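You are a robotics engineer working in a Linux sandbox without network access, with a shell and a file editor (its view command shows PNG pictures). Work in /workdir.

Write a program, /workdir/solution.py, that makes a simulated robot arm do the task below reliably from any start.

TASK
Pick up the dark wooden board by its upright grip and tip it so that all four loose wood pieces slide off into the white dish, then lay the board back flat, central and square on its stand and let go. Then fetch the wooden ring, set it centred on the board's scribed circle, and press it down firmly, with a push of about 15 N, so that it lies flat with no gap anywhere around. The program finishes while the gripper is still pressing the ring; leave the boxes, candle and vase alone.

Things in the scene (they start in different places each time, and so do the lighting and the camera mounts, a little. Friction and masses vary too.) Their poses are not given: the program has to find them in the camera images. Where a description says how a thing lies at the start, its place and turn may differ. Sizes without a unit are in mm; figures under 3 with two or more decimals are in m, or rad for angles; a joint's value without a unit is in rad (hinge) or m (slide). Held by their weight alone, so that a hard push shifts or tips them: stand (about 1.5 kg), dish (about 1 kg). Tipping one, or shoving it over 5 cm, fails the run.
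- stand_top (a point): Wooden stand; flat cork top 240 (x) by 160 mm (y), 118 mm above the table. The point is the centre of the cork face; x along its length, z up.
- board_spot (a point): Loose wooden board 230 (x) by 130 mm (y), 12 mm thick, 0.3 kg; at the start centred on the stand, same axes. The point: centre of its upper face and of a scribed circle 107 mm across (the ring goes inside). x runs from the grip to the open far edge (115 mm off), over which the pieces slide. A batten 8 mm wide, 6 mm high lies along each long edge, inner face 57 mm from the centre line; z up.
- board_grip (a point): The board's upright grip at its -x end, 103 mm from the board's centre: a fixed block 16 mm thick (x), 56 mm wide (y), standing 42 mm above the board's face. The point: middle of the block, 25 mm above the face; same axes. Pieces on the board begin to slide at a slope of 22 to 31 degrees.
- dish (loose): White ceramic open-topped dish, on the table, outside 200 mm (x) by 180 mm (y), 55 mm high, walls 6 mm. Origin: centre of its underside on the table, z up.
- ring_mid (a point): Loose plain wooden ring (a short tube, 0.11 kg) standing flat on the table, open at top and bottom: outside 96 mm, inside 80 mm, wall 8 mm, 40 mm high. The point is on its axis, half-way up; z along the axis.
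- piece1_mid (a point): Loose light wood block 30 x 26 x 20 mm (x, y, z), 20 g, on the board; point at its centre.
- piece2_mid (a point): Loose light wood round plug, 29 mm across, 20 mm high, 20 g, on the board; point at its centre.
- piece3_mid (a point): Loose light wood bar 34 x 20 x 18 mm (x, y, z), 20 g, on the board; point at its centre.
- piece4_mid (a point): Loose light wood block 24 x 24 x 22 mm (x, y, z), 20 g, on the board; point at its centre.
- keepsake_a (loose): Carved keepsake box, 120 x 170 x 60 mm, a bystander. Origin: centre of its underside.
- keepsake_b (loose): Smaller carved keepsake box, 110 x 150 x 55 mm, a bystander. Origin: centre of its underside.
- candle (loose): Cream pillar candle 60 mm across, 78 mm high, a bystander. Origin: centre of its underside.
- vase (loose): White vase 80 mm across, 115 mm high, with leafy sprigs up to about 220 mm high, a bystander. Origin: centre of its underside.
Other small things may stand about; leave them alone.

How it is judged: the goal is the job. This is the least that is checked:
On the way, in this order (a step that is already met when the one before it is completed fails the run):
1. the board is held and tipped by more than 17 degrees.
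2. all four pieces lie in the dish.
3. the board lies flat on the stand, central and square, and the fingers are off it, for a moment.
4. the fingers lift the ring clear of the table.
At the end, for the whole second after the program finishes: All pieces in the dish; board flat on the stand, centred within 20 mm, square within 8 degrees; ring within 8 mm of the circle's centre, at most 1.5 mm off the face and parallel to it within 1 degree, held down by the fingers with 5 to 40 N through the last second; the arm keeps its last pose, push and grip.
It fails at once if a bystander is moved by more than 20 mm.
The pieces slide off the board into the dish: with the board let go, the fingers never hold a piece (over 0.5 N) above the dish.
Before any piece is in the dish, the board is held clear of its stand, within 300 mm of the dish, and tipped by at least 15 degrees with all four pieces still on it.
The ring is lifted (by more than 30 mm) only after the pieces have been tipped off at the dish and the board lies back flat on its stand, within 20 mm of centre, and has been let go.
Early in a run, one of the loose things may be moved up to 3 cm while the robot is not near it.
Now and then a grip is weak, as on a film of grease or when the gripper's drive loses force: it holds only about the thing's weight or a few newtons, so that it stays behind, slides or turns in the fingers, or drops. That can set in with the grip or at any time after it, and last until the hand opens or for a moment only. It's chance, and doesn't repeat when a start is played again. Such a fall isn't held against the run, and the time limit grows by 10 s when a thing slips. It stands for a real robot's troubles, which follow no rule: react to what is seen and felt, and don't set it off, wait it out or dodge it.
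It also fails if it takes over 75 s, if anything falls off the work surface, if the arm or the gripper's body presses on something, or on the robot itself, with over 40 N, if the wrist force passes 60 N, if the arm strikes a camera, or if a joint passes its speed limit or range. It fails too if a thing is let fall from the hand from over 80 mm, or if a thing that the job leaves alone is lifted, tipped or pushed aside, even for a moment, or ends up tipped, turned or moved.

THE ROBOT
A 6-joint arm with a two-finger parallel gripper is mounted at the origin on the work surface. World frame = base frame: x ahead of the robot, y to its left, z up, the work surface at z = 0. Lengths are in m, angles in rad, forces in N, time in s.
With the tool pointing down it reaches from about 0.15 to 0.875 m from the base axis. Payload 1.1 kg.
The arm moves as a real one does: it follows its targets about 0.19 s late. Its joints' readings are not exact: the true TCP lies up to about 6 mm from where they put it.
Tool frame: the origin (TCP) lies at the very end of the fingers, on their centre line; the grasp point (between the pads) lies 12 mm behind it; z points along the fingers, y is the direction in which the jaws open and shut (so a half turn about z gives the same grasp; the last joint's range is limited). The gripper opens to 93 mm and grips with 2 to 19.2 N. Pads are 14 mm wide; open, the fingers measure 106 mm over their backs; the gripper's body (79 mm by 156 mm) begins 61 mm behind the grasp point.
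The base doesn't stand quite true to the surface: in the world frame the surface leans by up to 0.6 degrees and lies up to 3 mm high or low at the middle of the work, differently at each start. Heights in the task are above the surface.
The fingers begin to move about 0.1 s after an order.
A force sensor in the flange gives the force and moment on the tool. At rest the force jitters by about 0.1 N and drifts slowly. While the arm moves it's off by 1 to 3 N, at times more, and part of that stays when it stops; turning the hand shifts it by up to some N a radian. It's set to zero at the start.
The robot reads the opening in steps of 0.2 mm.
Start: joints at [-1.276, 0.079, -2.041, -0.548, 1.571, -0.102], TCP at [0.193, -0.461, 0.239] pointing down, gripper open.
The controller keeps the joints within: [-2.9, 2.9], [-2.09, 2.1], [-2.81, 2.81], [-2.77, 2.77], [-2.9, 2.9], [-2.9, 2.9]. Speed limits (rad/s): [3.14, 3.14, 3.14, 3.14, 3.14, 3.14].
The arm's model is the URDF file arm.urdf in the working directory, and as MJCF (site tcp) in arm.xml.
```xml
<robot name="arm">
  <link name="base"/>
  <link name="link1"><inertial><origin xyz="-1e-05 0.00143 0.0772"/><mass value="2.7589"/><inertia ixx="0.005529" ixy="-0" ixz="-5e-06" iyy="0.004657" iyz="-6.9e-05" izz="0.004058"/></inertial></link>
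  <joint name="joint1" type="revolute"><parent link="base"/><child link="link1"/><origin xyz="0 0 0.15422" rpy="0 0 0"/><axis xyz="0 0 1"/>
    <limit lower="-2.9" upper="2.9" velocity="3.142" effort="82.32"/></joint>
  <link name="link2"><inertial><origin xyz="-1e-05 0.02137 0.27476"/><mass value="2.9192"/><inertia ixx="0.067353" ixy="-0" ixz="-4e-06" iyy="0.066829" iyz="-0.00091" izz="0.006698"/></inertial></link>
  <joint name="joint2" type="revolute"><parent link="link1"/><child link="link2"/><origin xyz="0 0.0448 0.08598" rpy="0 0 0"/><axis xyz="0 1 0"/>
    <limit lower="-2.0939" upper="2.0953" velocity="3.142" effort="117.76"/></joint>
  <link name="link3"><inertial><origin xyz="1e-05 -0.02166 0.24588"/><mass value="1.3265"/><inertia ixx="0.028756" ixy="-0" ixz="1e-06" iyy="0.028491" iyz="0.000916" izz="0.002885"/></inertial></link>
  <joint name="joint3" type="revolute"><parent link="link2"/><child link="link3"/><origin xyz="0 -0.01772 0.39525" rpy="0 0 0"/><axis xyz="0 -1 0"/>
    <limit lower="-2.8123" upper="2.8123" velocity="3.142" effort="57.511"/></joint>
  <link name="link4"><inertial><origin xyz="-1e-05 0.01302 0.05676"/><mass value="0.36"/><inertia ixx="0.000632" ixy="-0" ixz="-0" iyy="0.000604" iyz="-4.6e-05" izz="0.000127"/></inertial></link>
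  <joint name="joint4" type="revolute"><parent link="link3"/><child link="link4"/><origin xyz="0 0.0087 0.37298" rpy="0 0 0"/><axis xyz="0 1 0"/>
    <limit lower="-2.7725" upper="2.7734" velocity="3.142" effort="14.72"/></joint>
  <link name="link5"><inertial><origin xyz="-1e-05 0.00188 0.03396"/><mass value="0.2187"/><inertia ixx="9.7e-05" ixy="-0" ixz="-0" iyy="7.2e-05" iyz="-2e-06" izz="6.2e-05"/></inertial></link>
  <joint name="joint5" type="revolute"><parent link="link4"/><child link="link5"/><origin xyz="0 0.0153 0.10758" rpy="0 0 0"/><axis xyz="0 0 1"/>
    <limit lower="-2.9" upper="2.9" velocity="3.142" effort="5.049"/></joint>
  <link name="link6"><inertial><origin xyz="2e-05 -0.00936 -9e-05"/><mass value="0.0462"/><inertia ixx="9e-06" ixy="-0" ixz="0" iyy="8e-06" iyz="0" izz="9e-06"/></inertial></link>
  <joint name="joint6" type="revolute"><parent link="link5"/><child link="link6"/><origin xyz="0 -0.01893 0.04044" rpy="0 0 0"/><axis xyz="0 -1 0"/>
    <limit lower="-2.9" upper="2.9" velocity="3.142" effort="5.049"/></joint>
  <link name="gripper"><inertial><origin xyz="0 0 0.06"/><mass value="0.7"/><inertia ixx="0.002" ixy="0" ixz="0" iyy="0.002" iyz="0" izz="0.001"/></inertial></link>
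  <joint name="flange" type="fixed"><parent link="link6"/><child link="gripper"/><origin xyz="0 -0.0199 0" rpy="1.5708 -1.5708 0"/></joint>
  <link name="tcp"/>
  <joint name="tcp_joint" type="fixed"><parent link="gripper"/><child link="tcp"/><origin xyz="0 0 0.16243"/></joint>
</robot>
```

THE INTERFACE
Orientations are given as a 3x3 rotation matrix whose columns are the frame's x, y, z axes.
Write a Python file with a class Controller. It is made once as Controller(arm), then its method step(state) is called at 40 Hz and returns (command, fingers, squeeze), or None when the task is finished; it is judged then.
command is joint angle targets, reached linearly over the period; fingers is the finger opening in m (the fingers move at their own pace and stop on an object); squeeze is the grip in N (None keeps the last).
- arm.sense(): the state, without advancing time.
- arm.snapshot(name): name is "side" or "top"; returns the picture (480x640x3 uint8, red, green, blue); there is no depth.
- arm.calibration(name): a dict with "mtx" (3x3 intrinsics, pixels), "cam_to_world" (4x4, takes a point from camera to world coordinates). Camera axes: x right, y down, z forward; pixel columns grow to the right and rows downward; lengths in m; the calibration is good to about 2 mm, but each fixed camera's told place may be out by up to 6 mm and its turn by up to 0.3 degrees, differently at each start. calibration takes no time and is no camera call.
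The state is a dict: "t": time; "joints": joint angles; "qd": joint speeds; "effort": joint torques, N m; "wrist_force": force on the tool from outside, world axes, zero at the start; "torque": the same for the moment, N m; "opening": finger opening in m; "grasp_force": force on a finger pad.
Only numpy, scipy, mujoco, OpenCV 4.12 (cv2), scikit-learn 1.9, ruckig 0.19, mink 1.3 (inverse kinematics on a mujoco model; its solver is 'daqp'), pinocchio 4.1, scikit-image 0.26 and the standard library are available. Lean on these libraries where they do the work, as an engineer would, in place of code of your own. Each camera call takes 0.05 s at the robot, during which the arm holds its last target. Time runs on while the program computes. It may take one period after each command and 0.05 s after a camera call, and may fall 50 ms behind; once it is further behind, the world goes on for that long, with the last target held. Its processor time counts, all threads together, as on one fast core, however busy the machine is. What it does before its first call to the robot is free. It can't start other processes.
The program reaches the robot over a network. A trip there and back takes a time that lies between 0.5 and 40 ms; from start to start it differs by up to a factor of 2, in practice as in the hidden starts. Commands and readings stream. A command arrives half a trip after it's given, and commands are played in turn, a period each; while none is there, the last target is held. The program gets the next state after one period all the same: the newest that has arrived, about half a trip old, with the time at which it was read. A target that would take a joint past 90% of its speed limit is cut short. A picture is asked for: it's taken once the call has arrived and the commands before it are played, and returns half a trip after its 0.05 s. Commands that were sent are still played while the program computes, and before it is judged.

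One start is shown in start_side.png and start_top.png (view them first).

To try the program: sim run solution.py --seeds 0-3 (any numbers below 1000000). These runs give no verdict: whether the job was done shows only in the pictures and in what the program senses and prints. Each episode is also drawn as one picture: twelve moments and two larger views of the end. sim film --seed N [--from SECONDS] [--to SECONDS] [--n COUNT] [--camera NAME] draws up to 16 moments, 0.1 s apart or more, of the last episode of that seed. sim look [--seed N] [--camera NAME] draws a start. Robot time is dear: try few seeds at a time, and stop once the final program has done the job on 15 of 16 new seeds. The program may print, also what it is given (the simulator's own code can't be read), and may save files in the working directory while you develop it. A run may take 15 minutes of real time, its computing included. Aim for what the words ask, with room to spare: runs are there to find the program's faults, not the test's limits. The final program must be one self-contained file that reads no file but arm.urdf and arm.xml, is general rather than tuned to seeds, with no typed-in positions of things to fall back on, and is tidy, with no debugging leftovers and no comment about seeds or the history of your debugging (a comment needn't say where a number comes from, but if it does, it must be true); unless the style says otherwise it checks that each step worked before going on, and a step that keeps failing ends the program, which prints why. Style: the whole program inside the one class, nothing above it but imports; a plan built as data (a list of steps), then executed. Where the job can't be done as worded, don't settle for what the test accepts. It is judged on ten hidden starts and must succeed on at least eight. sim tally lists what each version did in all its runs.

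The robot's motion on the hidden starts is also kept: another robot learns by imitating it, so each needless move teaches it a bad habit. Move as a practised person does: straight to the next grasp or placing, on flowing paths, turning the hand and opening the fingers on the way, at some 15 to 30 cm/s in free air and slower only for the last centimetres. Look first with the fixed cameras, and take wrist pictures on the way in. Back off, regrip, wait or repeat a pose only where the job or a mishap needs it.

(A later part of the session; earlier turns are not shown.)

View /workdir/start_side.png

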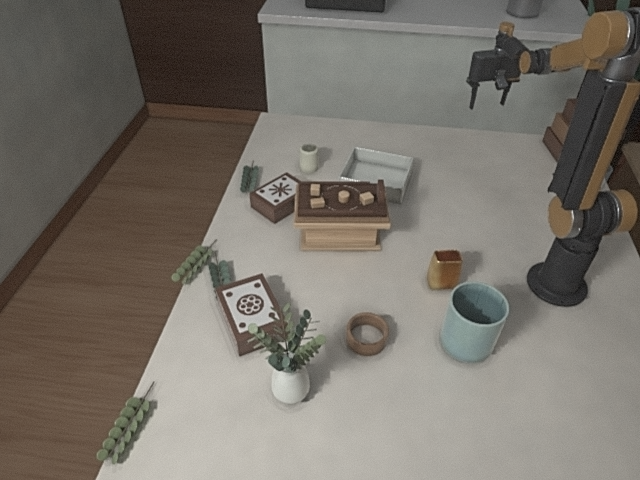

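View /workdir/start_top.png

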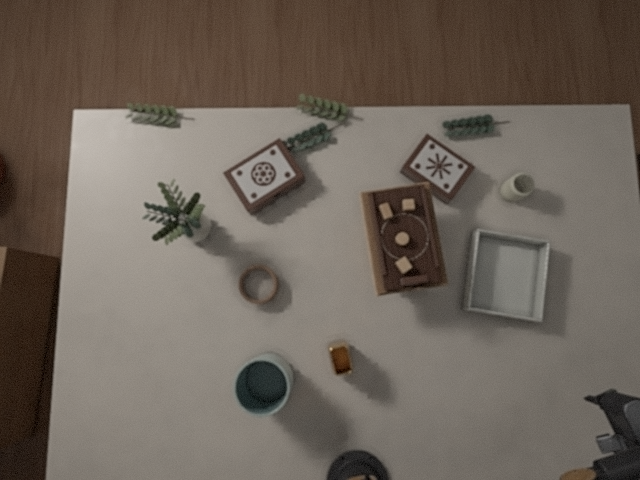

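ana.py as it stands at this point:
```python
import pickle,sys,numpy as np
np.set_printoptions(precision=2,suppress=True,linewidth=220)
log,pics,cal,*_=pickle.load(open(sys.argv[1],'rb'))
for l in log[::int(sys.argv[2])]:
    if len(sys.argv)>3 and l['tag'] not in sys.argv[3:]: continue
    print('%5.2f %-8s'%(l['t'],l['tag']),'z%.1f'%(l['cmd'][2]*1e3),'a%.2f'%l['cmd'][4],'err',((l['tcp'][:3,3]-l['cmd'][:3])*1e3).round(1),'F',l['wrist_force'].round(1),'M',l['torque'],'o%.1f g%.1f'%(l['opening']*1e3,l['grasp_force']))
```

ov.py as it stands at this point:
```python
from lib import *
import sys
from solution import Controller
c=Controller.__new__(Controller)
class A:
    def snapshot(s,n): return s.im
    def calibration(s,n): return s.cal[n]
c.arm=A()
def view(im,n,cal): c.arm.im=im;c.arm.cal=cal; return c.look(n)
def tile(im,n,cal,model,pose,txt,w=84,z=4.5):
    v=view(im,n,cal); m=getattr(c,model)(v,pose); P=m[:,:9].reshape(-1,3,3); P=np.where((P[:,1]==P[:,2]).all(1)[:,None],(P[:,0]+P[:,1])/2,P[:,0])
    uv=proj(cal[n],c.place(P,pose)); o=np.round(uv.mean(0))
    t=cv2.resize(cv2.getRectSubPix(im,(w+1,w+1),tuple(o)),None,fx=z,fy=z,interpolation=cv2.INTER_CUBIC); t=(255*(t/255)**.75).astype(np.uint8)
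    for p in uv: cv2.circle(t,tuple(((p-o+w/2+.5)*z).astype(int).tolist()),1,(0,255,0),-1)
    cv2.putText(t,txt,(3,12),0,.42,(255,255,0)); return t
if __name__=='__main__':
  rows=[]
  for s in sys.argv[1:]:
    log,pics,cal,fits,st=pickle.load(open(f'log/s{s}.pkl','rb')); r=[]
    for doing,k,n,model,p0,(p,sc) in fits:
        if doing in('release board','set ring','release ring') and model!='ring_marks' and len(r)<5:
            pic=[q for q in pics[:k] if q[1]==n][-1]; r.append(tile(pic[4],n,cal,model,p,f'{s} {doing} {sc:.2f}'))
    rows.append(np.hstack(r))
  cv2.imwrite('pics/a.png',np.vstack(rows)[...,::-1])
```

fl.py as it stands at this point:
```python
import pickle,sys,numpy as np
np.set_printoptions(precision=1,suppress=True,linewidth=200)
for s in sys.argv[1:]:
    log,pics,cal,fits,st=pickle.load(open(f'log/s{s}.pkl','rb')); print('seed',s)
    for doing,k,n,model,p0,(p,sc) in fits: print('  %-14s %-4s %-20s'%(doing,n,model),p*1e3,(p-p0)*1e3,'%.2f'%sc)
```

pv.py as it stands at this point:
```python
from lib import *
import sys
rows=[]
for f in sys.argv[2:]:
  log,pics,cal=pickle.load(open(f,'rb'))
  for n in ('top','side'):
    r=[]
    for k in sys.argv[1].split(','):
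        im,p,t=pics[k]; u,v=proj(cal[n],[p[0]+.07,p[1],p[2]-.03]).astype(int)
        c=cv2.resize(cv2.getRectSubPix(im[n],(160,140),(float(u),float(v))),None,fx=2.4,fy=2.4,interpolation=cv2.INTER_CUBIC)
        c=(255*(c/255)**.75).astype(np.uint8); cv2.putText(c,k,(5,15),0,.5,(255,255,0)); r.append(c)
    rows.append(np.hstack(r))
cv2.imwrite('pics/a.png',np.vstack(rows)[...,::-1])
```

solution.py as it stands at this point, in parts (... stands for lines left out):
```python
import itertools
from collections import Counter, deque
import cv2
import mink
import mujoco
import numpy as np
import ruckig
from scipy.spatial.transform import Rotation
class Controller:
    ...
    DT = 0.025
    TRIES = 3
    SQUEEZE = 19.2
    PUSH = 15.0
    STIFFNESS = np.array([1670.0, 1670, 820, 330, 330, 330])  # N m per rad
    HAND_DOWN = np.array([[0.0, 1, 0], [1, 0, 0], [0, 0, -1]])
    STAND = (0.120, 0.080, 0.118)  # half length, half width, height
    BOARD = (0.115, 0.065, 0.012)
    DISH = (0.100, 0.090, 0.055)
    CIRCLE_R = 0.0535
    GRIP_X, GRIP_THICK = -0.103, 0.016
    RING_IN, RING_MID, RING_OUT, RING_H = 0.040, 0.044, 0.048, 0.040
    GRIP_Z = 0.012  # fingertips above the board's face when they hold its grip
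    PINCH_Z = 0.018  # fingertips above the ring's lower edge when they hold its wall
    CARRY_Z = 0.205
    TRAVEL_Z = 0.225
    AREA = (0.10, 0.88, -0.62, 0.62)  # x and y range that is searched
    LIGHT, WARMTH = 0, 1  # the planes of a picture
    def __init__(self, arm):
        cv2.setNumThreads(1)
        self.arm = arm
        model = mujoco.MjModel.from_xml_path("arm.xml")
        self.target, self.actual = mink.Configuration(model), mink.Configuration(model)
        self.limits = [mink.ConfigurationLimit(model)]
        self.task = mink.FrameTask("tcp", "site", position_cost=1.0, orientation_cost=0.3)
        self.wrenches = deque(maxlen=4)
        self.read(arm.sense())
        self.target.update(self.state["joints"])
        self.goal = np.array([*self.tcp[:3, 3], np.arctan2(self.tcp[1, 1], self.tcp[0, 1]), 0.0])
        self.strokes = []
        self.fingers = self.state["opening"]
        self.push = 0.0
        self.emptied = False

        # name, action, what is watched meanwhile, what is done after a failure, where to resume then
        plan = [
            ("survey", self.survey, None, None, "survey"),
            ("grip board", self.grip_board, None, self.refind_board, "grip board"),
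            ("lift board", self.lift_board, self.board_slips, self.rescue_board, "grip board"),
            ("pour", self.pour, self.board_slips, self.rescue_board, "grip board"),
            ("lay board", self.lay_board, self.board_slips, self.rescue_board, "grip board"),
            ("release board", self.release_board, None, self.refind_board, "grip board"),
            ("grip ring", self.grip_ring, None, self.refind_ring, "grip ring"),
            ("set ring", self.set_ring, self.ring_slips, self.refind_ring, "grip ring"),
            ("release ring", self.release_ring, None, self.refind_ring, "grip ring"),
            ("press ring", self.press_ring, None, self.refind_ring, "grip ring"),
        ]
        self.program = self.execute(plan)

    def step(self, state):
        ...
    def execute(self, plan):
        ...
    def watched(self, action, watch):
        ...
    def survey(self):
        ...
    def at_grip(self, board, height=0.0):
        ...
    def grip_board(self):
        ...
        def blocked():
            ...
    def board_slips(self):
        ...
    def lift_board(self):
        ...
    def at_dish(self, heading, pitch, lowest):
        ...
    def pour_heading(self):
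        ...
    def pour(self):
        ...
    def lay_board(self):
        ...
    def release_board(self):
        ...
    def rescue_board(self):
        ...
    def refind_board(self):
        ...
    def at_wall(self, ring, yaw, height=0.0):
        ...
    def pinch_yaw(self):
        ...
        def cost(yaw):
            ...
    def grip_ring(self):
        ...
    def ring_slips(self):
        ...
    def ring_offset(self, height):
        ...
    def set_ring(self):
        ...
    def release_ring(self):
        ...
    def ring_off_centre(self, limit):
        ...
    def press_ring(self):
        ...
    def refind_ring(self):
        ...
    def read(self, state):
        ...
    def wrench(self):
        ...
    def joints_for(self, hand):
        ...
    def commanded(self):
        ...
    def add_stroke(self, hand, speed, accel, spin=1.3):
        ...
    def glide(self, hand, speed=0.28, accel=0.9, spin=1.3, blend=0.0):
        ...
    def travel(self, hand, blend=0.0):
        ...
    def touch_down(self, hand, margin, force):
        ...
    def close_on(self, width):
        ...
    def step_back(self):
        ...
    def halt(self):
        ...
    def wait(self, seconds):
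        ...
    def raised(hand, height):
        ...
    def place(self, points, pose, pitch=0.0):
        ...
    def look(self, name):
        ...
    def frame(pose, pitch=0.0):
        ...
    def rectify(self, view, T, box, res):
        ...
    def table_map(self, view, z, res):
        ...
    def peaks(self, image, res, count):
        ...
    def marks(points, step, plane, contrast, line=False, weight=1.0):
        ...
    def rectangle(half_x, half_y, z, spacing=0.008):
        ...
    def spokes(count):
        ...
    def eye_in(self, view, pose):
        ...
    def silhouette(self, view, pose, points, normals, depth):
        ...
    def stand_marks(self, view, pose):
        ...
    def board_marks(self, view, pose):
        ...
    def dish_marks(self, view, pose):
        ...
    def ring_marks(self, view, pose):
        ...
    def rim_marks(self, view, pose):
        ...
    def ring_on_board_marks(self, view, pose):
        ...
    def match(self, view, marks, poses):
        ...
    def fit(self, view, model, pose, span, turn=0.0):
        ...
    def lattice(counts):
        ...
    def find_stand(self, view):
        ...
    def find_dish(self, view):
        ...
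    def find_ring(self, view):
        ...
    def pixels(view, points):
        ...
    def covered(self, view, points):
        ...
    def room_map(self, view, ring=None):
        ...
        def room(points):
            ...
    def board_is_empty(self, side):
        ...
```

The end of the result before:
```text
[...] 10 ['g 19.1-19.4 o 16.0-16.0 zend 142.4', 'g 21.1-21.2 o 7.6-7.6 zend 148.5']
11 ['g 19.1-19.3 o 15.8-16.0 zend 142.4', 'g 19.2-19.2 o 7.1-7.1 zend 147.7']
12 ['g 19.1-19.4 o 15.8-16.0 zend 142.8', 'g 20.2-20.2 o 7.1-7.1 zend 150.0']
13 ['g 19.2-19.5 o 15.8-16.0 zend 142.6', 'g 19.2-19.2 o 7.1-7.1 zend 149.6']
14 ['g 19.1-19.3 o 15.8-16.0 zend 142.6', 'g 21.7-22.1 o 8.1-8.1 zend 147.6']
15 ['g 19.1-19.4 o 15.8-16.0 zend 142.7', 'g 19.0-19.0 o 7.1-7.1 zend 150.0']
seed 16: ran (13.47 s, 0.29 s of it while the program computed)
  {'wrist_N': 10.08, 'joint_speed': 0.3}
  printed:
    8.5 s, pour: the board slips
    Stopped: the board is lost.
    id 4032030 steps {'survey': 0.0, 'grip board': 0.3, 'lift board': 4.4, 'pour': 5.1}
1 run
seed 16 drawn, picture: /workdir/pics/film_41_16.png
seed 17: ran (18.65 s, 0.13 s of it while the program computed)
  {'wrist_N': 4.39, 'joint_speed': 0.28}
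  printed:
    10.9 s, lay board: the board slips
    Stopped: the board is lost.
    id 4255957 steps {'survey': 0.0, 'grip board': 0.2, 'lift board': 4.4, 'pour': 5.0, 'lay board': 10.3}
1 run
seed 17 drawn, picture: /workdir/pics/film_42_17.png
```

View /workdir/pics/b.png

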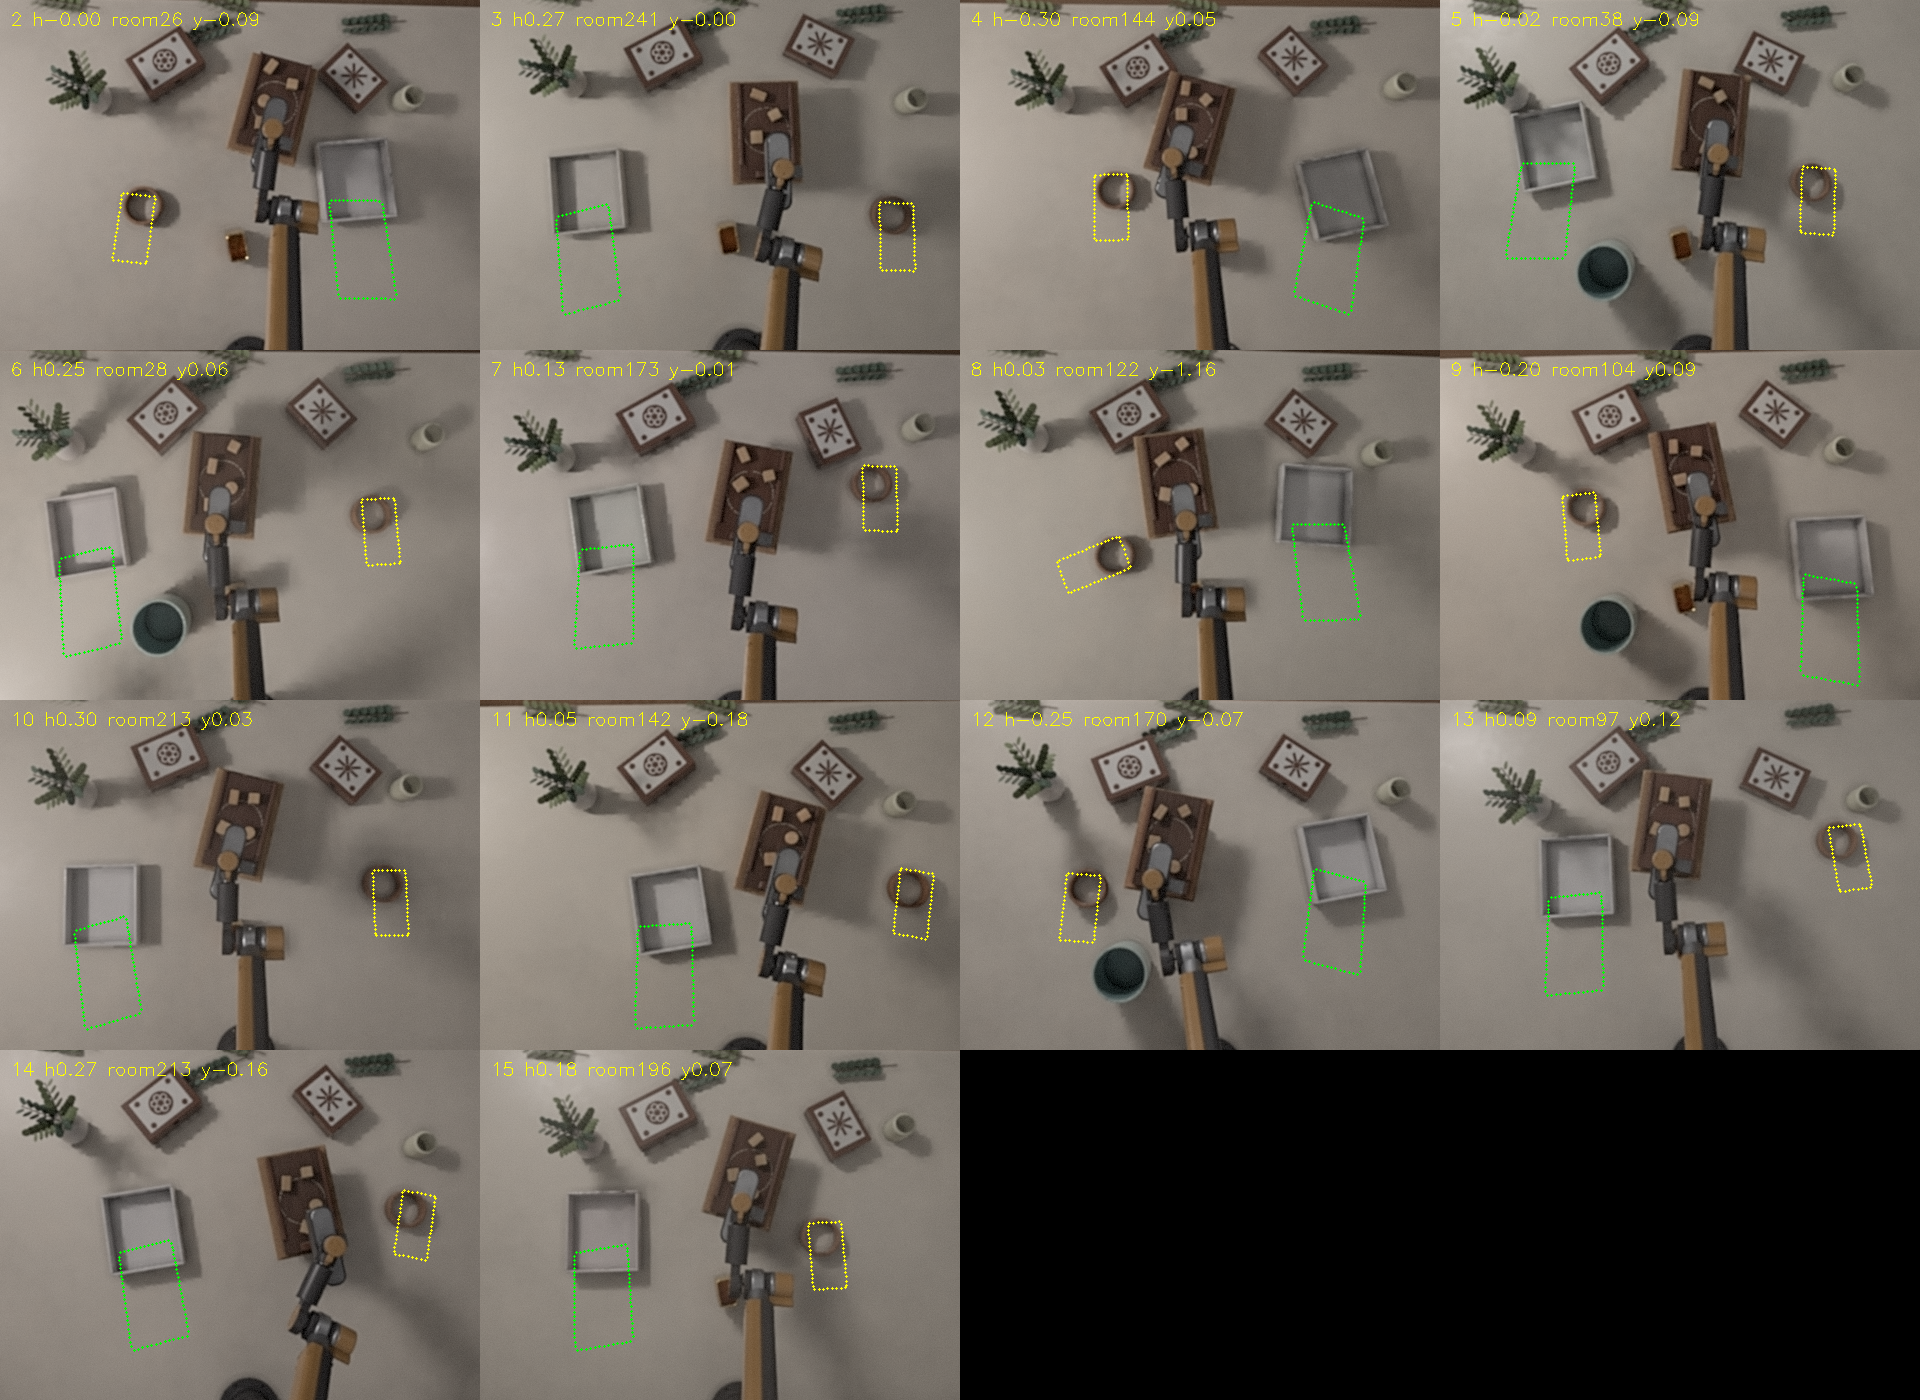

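```bash
cd /workdir; python - <<'E'
import pickle,numpy as np
np.set_printoptions(precision=2,suppress=True,linewidth=200)
log=pickle.load(open(f'log/s5.pkl','rb'))[0]
for i,l in enumerate(log):
    if l['tag'] in('lift board','pour','lay board','set ring') and any(abs(k['grasp_force']-log[i-1]['grasp_force'])>.4 for k in log[i:i+2]): print('%.2f'%l['t'],l['tag'],l['cmd'],'%.1f %.1f'%(l['grasp_force'],l['opening']*1e3),l['wrist_force'],l['torque'])
E
python ana.py log/s17.pkl 2 'lay board' | sed -n 9,30p
python - <<'E'
from ov import *
R=[]
for s in (16,17):
    log,pics,cal,fits,st=pickle.load(open(f'log/s{s}.pkl','rb'))
    R.append(np.hstack([p[4] for p in pics[-2:]]))
cv2.imwrite('pics/a.png',np.vstack(R)[...,::-1])
E
```

View /workdir/pics/a.png

```text
4.34 lift board [ 0.48 -0.02  0.14 -0.13  0.  ] 21.6 16.0 [-5.22 -4.52 13.6 ] [-0.19  1.11  0.24]
4.45 lift board [ 0.48 -0.02  0.14 -0.13  0.  ] 19.9 16.0 [-5.16 -4.57 12.89] [-0.2   1.12  0.23]
4.65 lift board [ 0.48 -0.02  0.16 -0.13  0.  ] 19.3 16.0 [ 3.09 -5.1   1.31] [-0.28 -0.24  0.24]
16.66 set ring [ 0.39 -0.29  0.02 -0.09  0.  ] 21.2 7.4 [ 0.17 -4.47  2.51] [-0.2   0.1   0.19]
16.68 set ring [ 0.39 -0.29  0.02 -0.09  0.  ] 19.3 7.3 [ 1.69 -5.54  0.26] [-0.39 -0.11  0.09]
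16.71 set ring [ 0.39 -0.29  0.02 -0.09  0.  ] 13.3 7.1 [ 1.36 -3.45  0.83] [-0.17 -0.04  0.23]
16.73 set ring [ 0.39 -0.29  0.03 -0.09  0.  ] 11.7 7.1 [ 0.8  -6.15 -0.12] [-0.34 -0.01  0.2 ]
16.76 set ring [ 0.39 -0.29  0.03 -0.09  0.  ] 11.2 7.1 [ 0.93 -4.67  1.35] [-0.21 -0.03  0.21]
17.03 set ring [ 0.39 -0.29  0.1  -0.09  0.  ] 11.0 7.1 [ 0.91 -4.64 -1.12] [-0.28 -0.04  0.2 ]
17.06 set ring [ 0.39 -0.29  0.1  -0.09  0.  ] 19.2 7.0 [ 1.04 -5.07 -1.12] [-0.3   0.01  0.19]
10.71 lay board z205.0 a0.09 err [-28.8  33.2   0.6] F [-0.5 -3.  -2.8] M [ 0.18  0.26 -0.12] o16.1 g19.2
10.76 lay board z205.0 a0.09 err [-33.3  37.4   0.3] F [-0.4 -2.2 -2.2] M [ 0.18  0.2  -0.12] o16.1 g19.2
10.81 lay board z205.0 a0.08 err [-36.   40.4   0.2] F [-0.  -2.1 -2.8] M [ 0.19  0.26 -0.13] o16.1 g19.2
10.86 lay board z205.0 a0.08 err [-37.3  42.4   0.3] F [-0.2 -4.  -2.7] M [ 0.2   0.17 -0.16] o16.1 g19.1
10.91 lay board z205.0 a0.08 err [-29.   34.2   0.8] F [ 0.5 -2.6 -1. ] M [ 0.16 -0.1  -0.12] o17.5 g2.2
10.96 lay board z205.0 a0.08 err [-21.2  26.1   1. ] F [ 0.6 -2.5 -0.4] M [ 0.14 -0.2  -0.11] o20.2 g2.0
11.01 lay board z205.0 a0.08 err [-15.4  19.7   1. ] F [ 2.1 -2.7 -2.1] M [ 0.08 -0.32 -0.1 ] o23.5 g1.9
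11.06 lay board z205.0 a0.08 err [-13.9  17.1   0.6] F [-1.6 -3.2  0.7] M [ 0.06  0.43 -0.11] o31.4 g1.1
11.11 lay board z205.0 a0.08 err [-14.8  17.8   0.6] F [ 1.1 -3.5 -2.3] M [ 0.13 -0.15 -0.1 ] o23.4 g1.9
11.16 lay board z205.0 a0.08 err [-18.3  21.4   0.6] F [ 0.9 -2.9 -2.2] M [ 0.18 -0.15 -0.11] o23.1 g1.9
11.21 lay board z205.0 a0.07 err [-23.2  26.4   0.5] F [-0.7 -2.4 -2. ] M [ 0.16 -0.   -0.11] o22.8 g1.8
11.26 lay board z205.0 a0.07 err [-28.1  31.8   0.7] F [-0.6 -2.3 -1.2] M [ 0.19  0.04 -0.11] o22.8 g1.8
11.31 lay board z205.0 a0.07 err [-32.3  36.2   0.6] F [ 0.  -2.8 -2.1] M [ 0.22  0.08 -0.11] o22.9 g1.9
11.36 lay board z205.0 a0.07 err [-35.5  39.4   0.3] F [-0.6 -3.4 -1.5] M [ 0.21  0.05 -0.11] o23.1 g1.9
11.41 lay board z205.0 a0.06 err [-37.4  41.6   0.1] F [-0.3 -3.9 -1.8] M [ 0.22  0.06 -0.12] o23.2 g2.0
11.46 lay board z205.0 a0.06 err [-38.5  43.1   0.2] F [-0.1 -3.1 -1. ] M [ 0.21  0.04 -0.08] o23.4 g2.0
11.51 lay board z205.0 a0.06 err [-39.   44.    0.3] F [-0.6 -2.3 -0.5] M [ 0.21  0.02 -0.11] o23.5 g2.0
11.56 lay board z205.0 a0.06 err [-39.4  44.5   0.3] F [-1.3 -3.2 -0.9] M [ 0.2   0.01 -0.09] o23.5 g2.0
11.61 lay board z205.0 a0.05 err [-39.5  44.8   0.4] F [-1.2 -4.2 -1.6] M [ 0.21  0.03 -0.12] o23.7 g1.9
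11.66 lay board z205.0 a0.05 err [-39.6  44.9   0.4] F [-1.1 -5.1 -1.1] M [ 0.18 -0.02 -0.12] o23.5 g1.8
11.71 lay board z205.0 a0.05 err [-39.7  45.    0.5] F [-0.3 -3.9 -1.2] M [ 0.14 -0.   -0.11] o23.5 g1.8
11.76 lay board z205.0 a0.04 err [-39.8  45.1   0.5] F [-0.4 -2.6 -1.3] M [ 0.15 -0.02 -0.12] o23.2 g1.7
```

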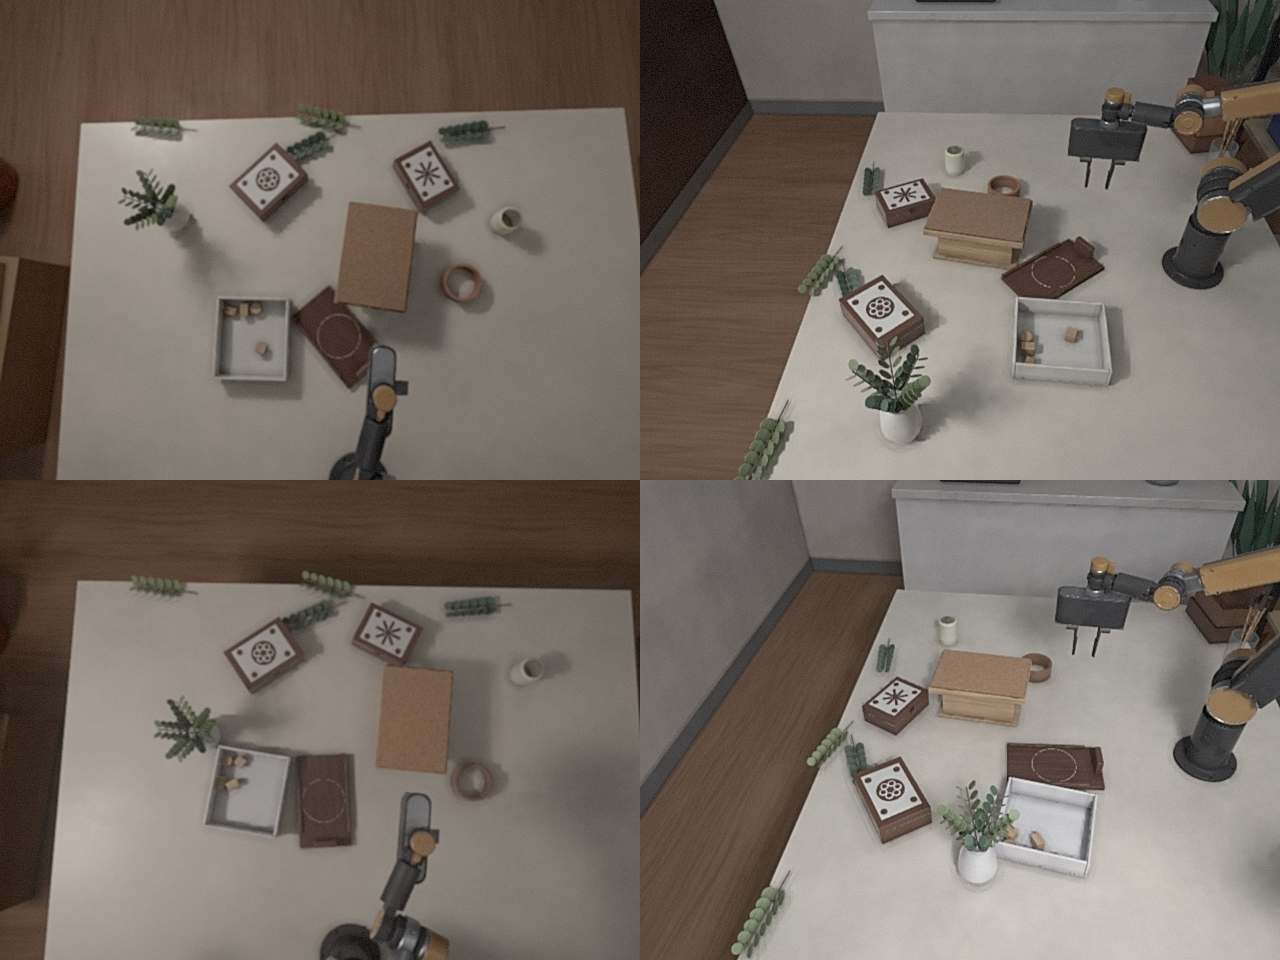

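```bash
cd /workdir; python ana.py log/s5.pkl 2 'grip board' 'lift board' | sed -n '66,92p'; python - <<'E'
from ov import *
T=[]
for s in range(2,18):
    log,pics,cal,fits,st=pickle.load(open(f'log/s{s}.pkl','rb'))
    v=view(pics[0][4],'top',cal); b=fits[1][5][0]
    L,W=c.rectify(v,c.frame(b+[0,0,.02,0]),(-.125,0,-.06,.06),.0005)
    t=cv2.cvtColor(((L-3.3)*150).clip(0,255).astype(np.uint8),cv2.COLOR_GRAY2BGR)
    for x,col in((-.095,(0,255,0)),(-.085,(0,255,255)),(-.075,(0,0,255))):
        r=int((x+.125)/.0005); cv2.line(t,(106,r),(134,r),col,1)
    cv2.putText(t,str(s),(3,15),0,.5,(0,255,255)); T.append(t)
    L=[l for l in log if l['tag']=='lift board'][0]; U=[l for l in log if l['tag']=='grip board'][-45]
    print(s,(L['wrist_force']-U['wrist_force']).round(1),end=' ')
cv2.imwrite('pics/a.png',np.vstack([np.hstack(T[i*8:i*8+8]) for i in range(2)]))
E
```

View /workdir/pics/a.png

```text
 3.62 grip board z155.5 a0.00 err [ 0.  -0.  13.4] F [-0.  -4.9  0.2] M [-0.31 -0.02  0.2 ] o46.0 g0.0
 3.67 grip board z152.5 a0.00 err [ 0.  -0.  13.4] F [ 0.8 -4.6 -0.1] M [-0.29 -0.04  0.2 ] o46.0 g0.0
 3.72 grip board z149.5 a0.00 err [ 0.  -0.  13.4] F [ 0.8 -4.7  0.2] M [-0.28 -0.    0.19] o46.0 g0.0
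 3.77 grip board z146.5 a0.00 err [ 0.  -0.  13.4] F [ 0.4 -5.6  0.3] M [-0.33  0.01  0.19] o39.5 g0.0
 3.82 grip board z143.8 a0.00 err [ 0.  -0.  13.1] F [ 0.6 -5.2 -0.4] M [-0.29 -0.02  0.18] o28.8 g0.0
 3.87 grip board z142.3 a0.00 err [ 0.  -0.  11.6] F [ 0.6 -5.1  0. ] M [-0.31 -0.    0.18] o23.7 g0.0
 3.92 grip board z142.0 a0.00 err [ 0. -0.  9.] F [ 0.7 -5.2 -0.4] M [-0.29 -0.04  0.19] o22.0 g0.0
 3.97 grip board z142.0 a0.00 err [-0.   0.   6.1] F [ 0.3 -4.7  0.9] M [-0.29  0.02  0.17] o21.3 g0.0
 4.02 grip board z142.0 a0.00 err [ 0.1 -0.   4. ] F [-1.2 -4.7  6.2] M [-0.27  0.28  0.19] o21.2 g3.2
 4.07 grip board z142.0 a0.00 err [ 1.2 -0.2  3.6] F [-1.8 -4.9  8.8] M [-0.3   0.29  0.18] o21.0 g4.1
 4.12 grip board z142.0 a0.00 err [ 1.8 -0.3  3.4] F [-2.2 -5.   9.3] M [-0.33  0.34  0.18] o21.0 g4.5
 4.17 grip board z142.0 a0.00 err [ 2.1 -0.4  3.3] F [-2.4 -5.   9.4] M [-0.32  0.34  0.18] o21.0 g4.5
 4.22 grip board z142.0 a0.00 err [ 2.3 -0.4  3.2] F [-2.6 -5.3 10. ] M [-0.32  0.38  0.18] o21.0 g4.9
 4.27 grip board z142.0 a0.00 err [ 2.1 -0.3  3. ] F [-4.9 -4.2  9.9] M [-0.18  0.89  0.2 ] o18.8 g5.0
 4.32 grip board z142.0 a0.00 err [ 1.9 -0.3  2.7] F [-5.6 -4.7 12.9] M [-0.16  1.16  0.23] o16.0 g21.0
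 4.45 lift board z142.1 a0.00 err [ 1.9 -0.3  2.5] F [-5.2 -4.6 12.9] M [-0.2   1.12  0.23] o16.0 g19.9
 4.50 lift board z143.1 a0.00 err [ 1.9 -0.3  1.6] F [-5.  -4.8 12.6] M [-0.21  1.11  0.23] o16.0 g19.7
 4.55 lift board z145.6 a0.00 err [ 1.9 -0.3 -0.9] F [-4.9 -4.8 12.8] M [-0.22  1.1   0.22] o16.0 g19.7
 4.60 lift board z150.1 a0.00 err [ 1.9 -0.3 -5.4] F [-5.4 -4.8 12.9] M [-0.21  1.11  0.23] o16.0 g19.7
 4.65 lift board z156.3 a0.00 err [  1.7  -0.2 -12. ] F [ 3.1 -5.1  1.3] M [-0.28 -0.24  0.24] o16.0 g19.3
 4.70 lift board z163.6 a0.00 err [  0.7  -0.1 -19.6] F [ 2.3 -5.3  1.7] M [-0.31 -0.22  0.22] o15.8 g19.2
 4.75 lift board z171.1 a0.00 err [ -1.2   0.2 -26.9] F [ 0.9 -4.3 -2.5] M [-0.28 -0.17  0.18] o15.8 g19.2
 4.80 lift board z178.6 a0.00 err [ -2.3   0.4 -31.8] F [ 0.6 -4.9 -3.7] M [-0.3  -0.12  0.18] o15.8 g19.2
 4.85 lift board z186.0 a0.00 err [ -2.6   0.4 -34.6] F [-0.1 -4.  -4.9] M [-0.19  0.41  0.18] o16.0 g19.4
 4.90 lift board z193.0 a0.00 err [ -3.1   0.5 -36. ] F [ 0.4 -4.  -4.6] M [-0.22  0.29  0.2 ] o15.8 g19.3
2 [-1.2  0.4  1.8] 3 [-1.5  0.6  1.1] 4 [-1.7 -0.2  1.5] 5 [-6.2  0.4 13.2] 6 [-1.9 -0.2  1.9] 7 [-1.8  0.   2.5] 8 [-1.2  1.1  2.3] 9 [-2.2  0.9  3.5] 10 [-1.1  0.3  1.7] 11 [-1.5  0.9  2.3] 12 [-2.   0.1  2.4] 13 [-1.2 -0.3  2.4] 14 [-1.2  0.3  1.5] 15 [-2.2  0.2  2.4] 16 [-3.2  0.1  4. ] 17 [-0.7  0.2  2.4]
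```

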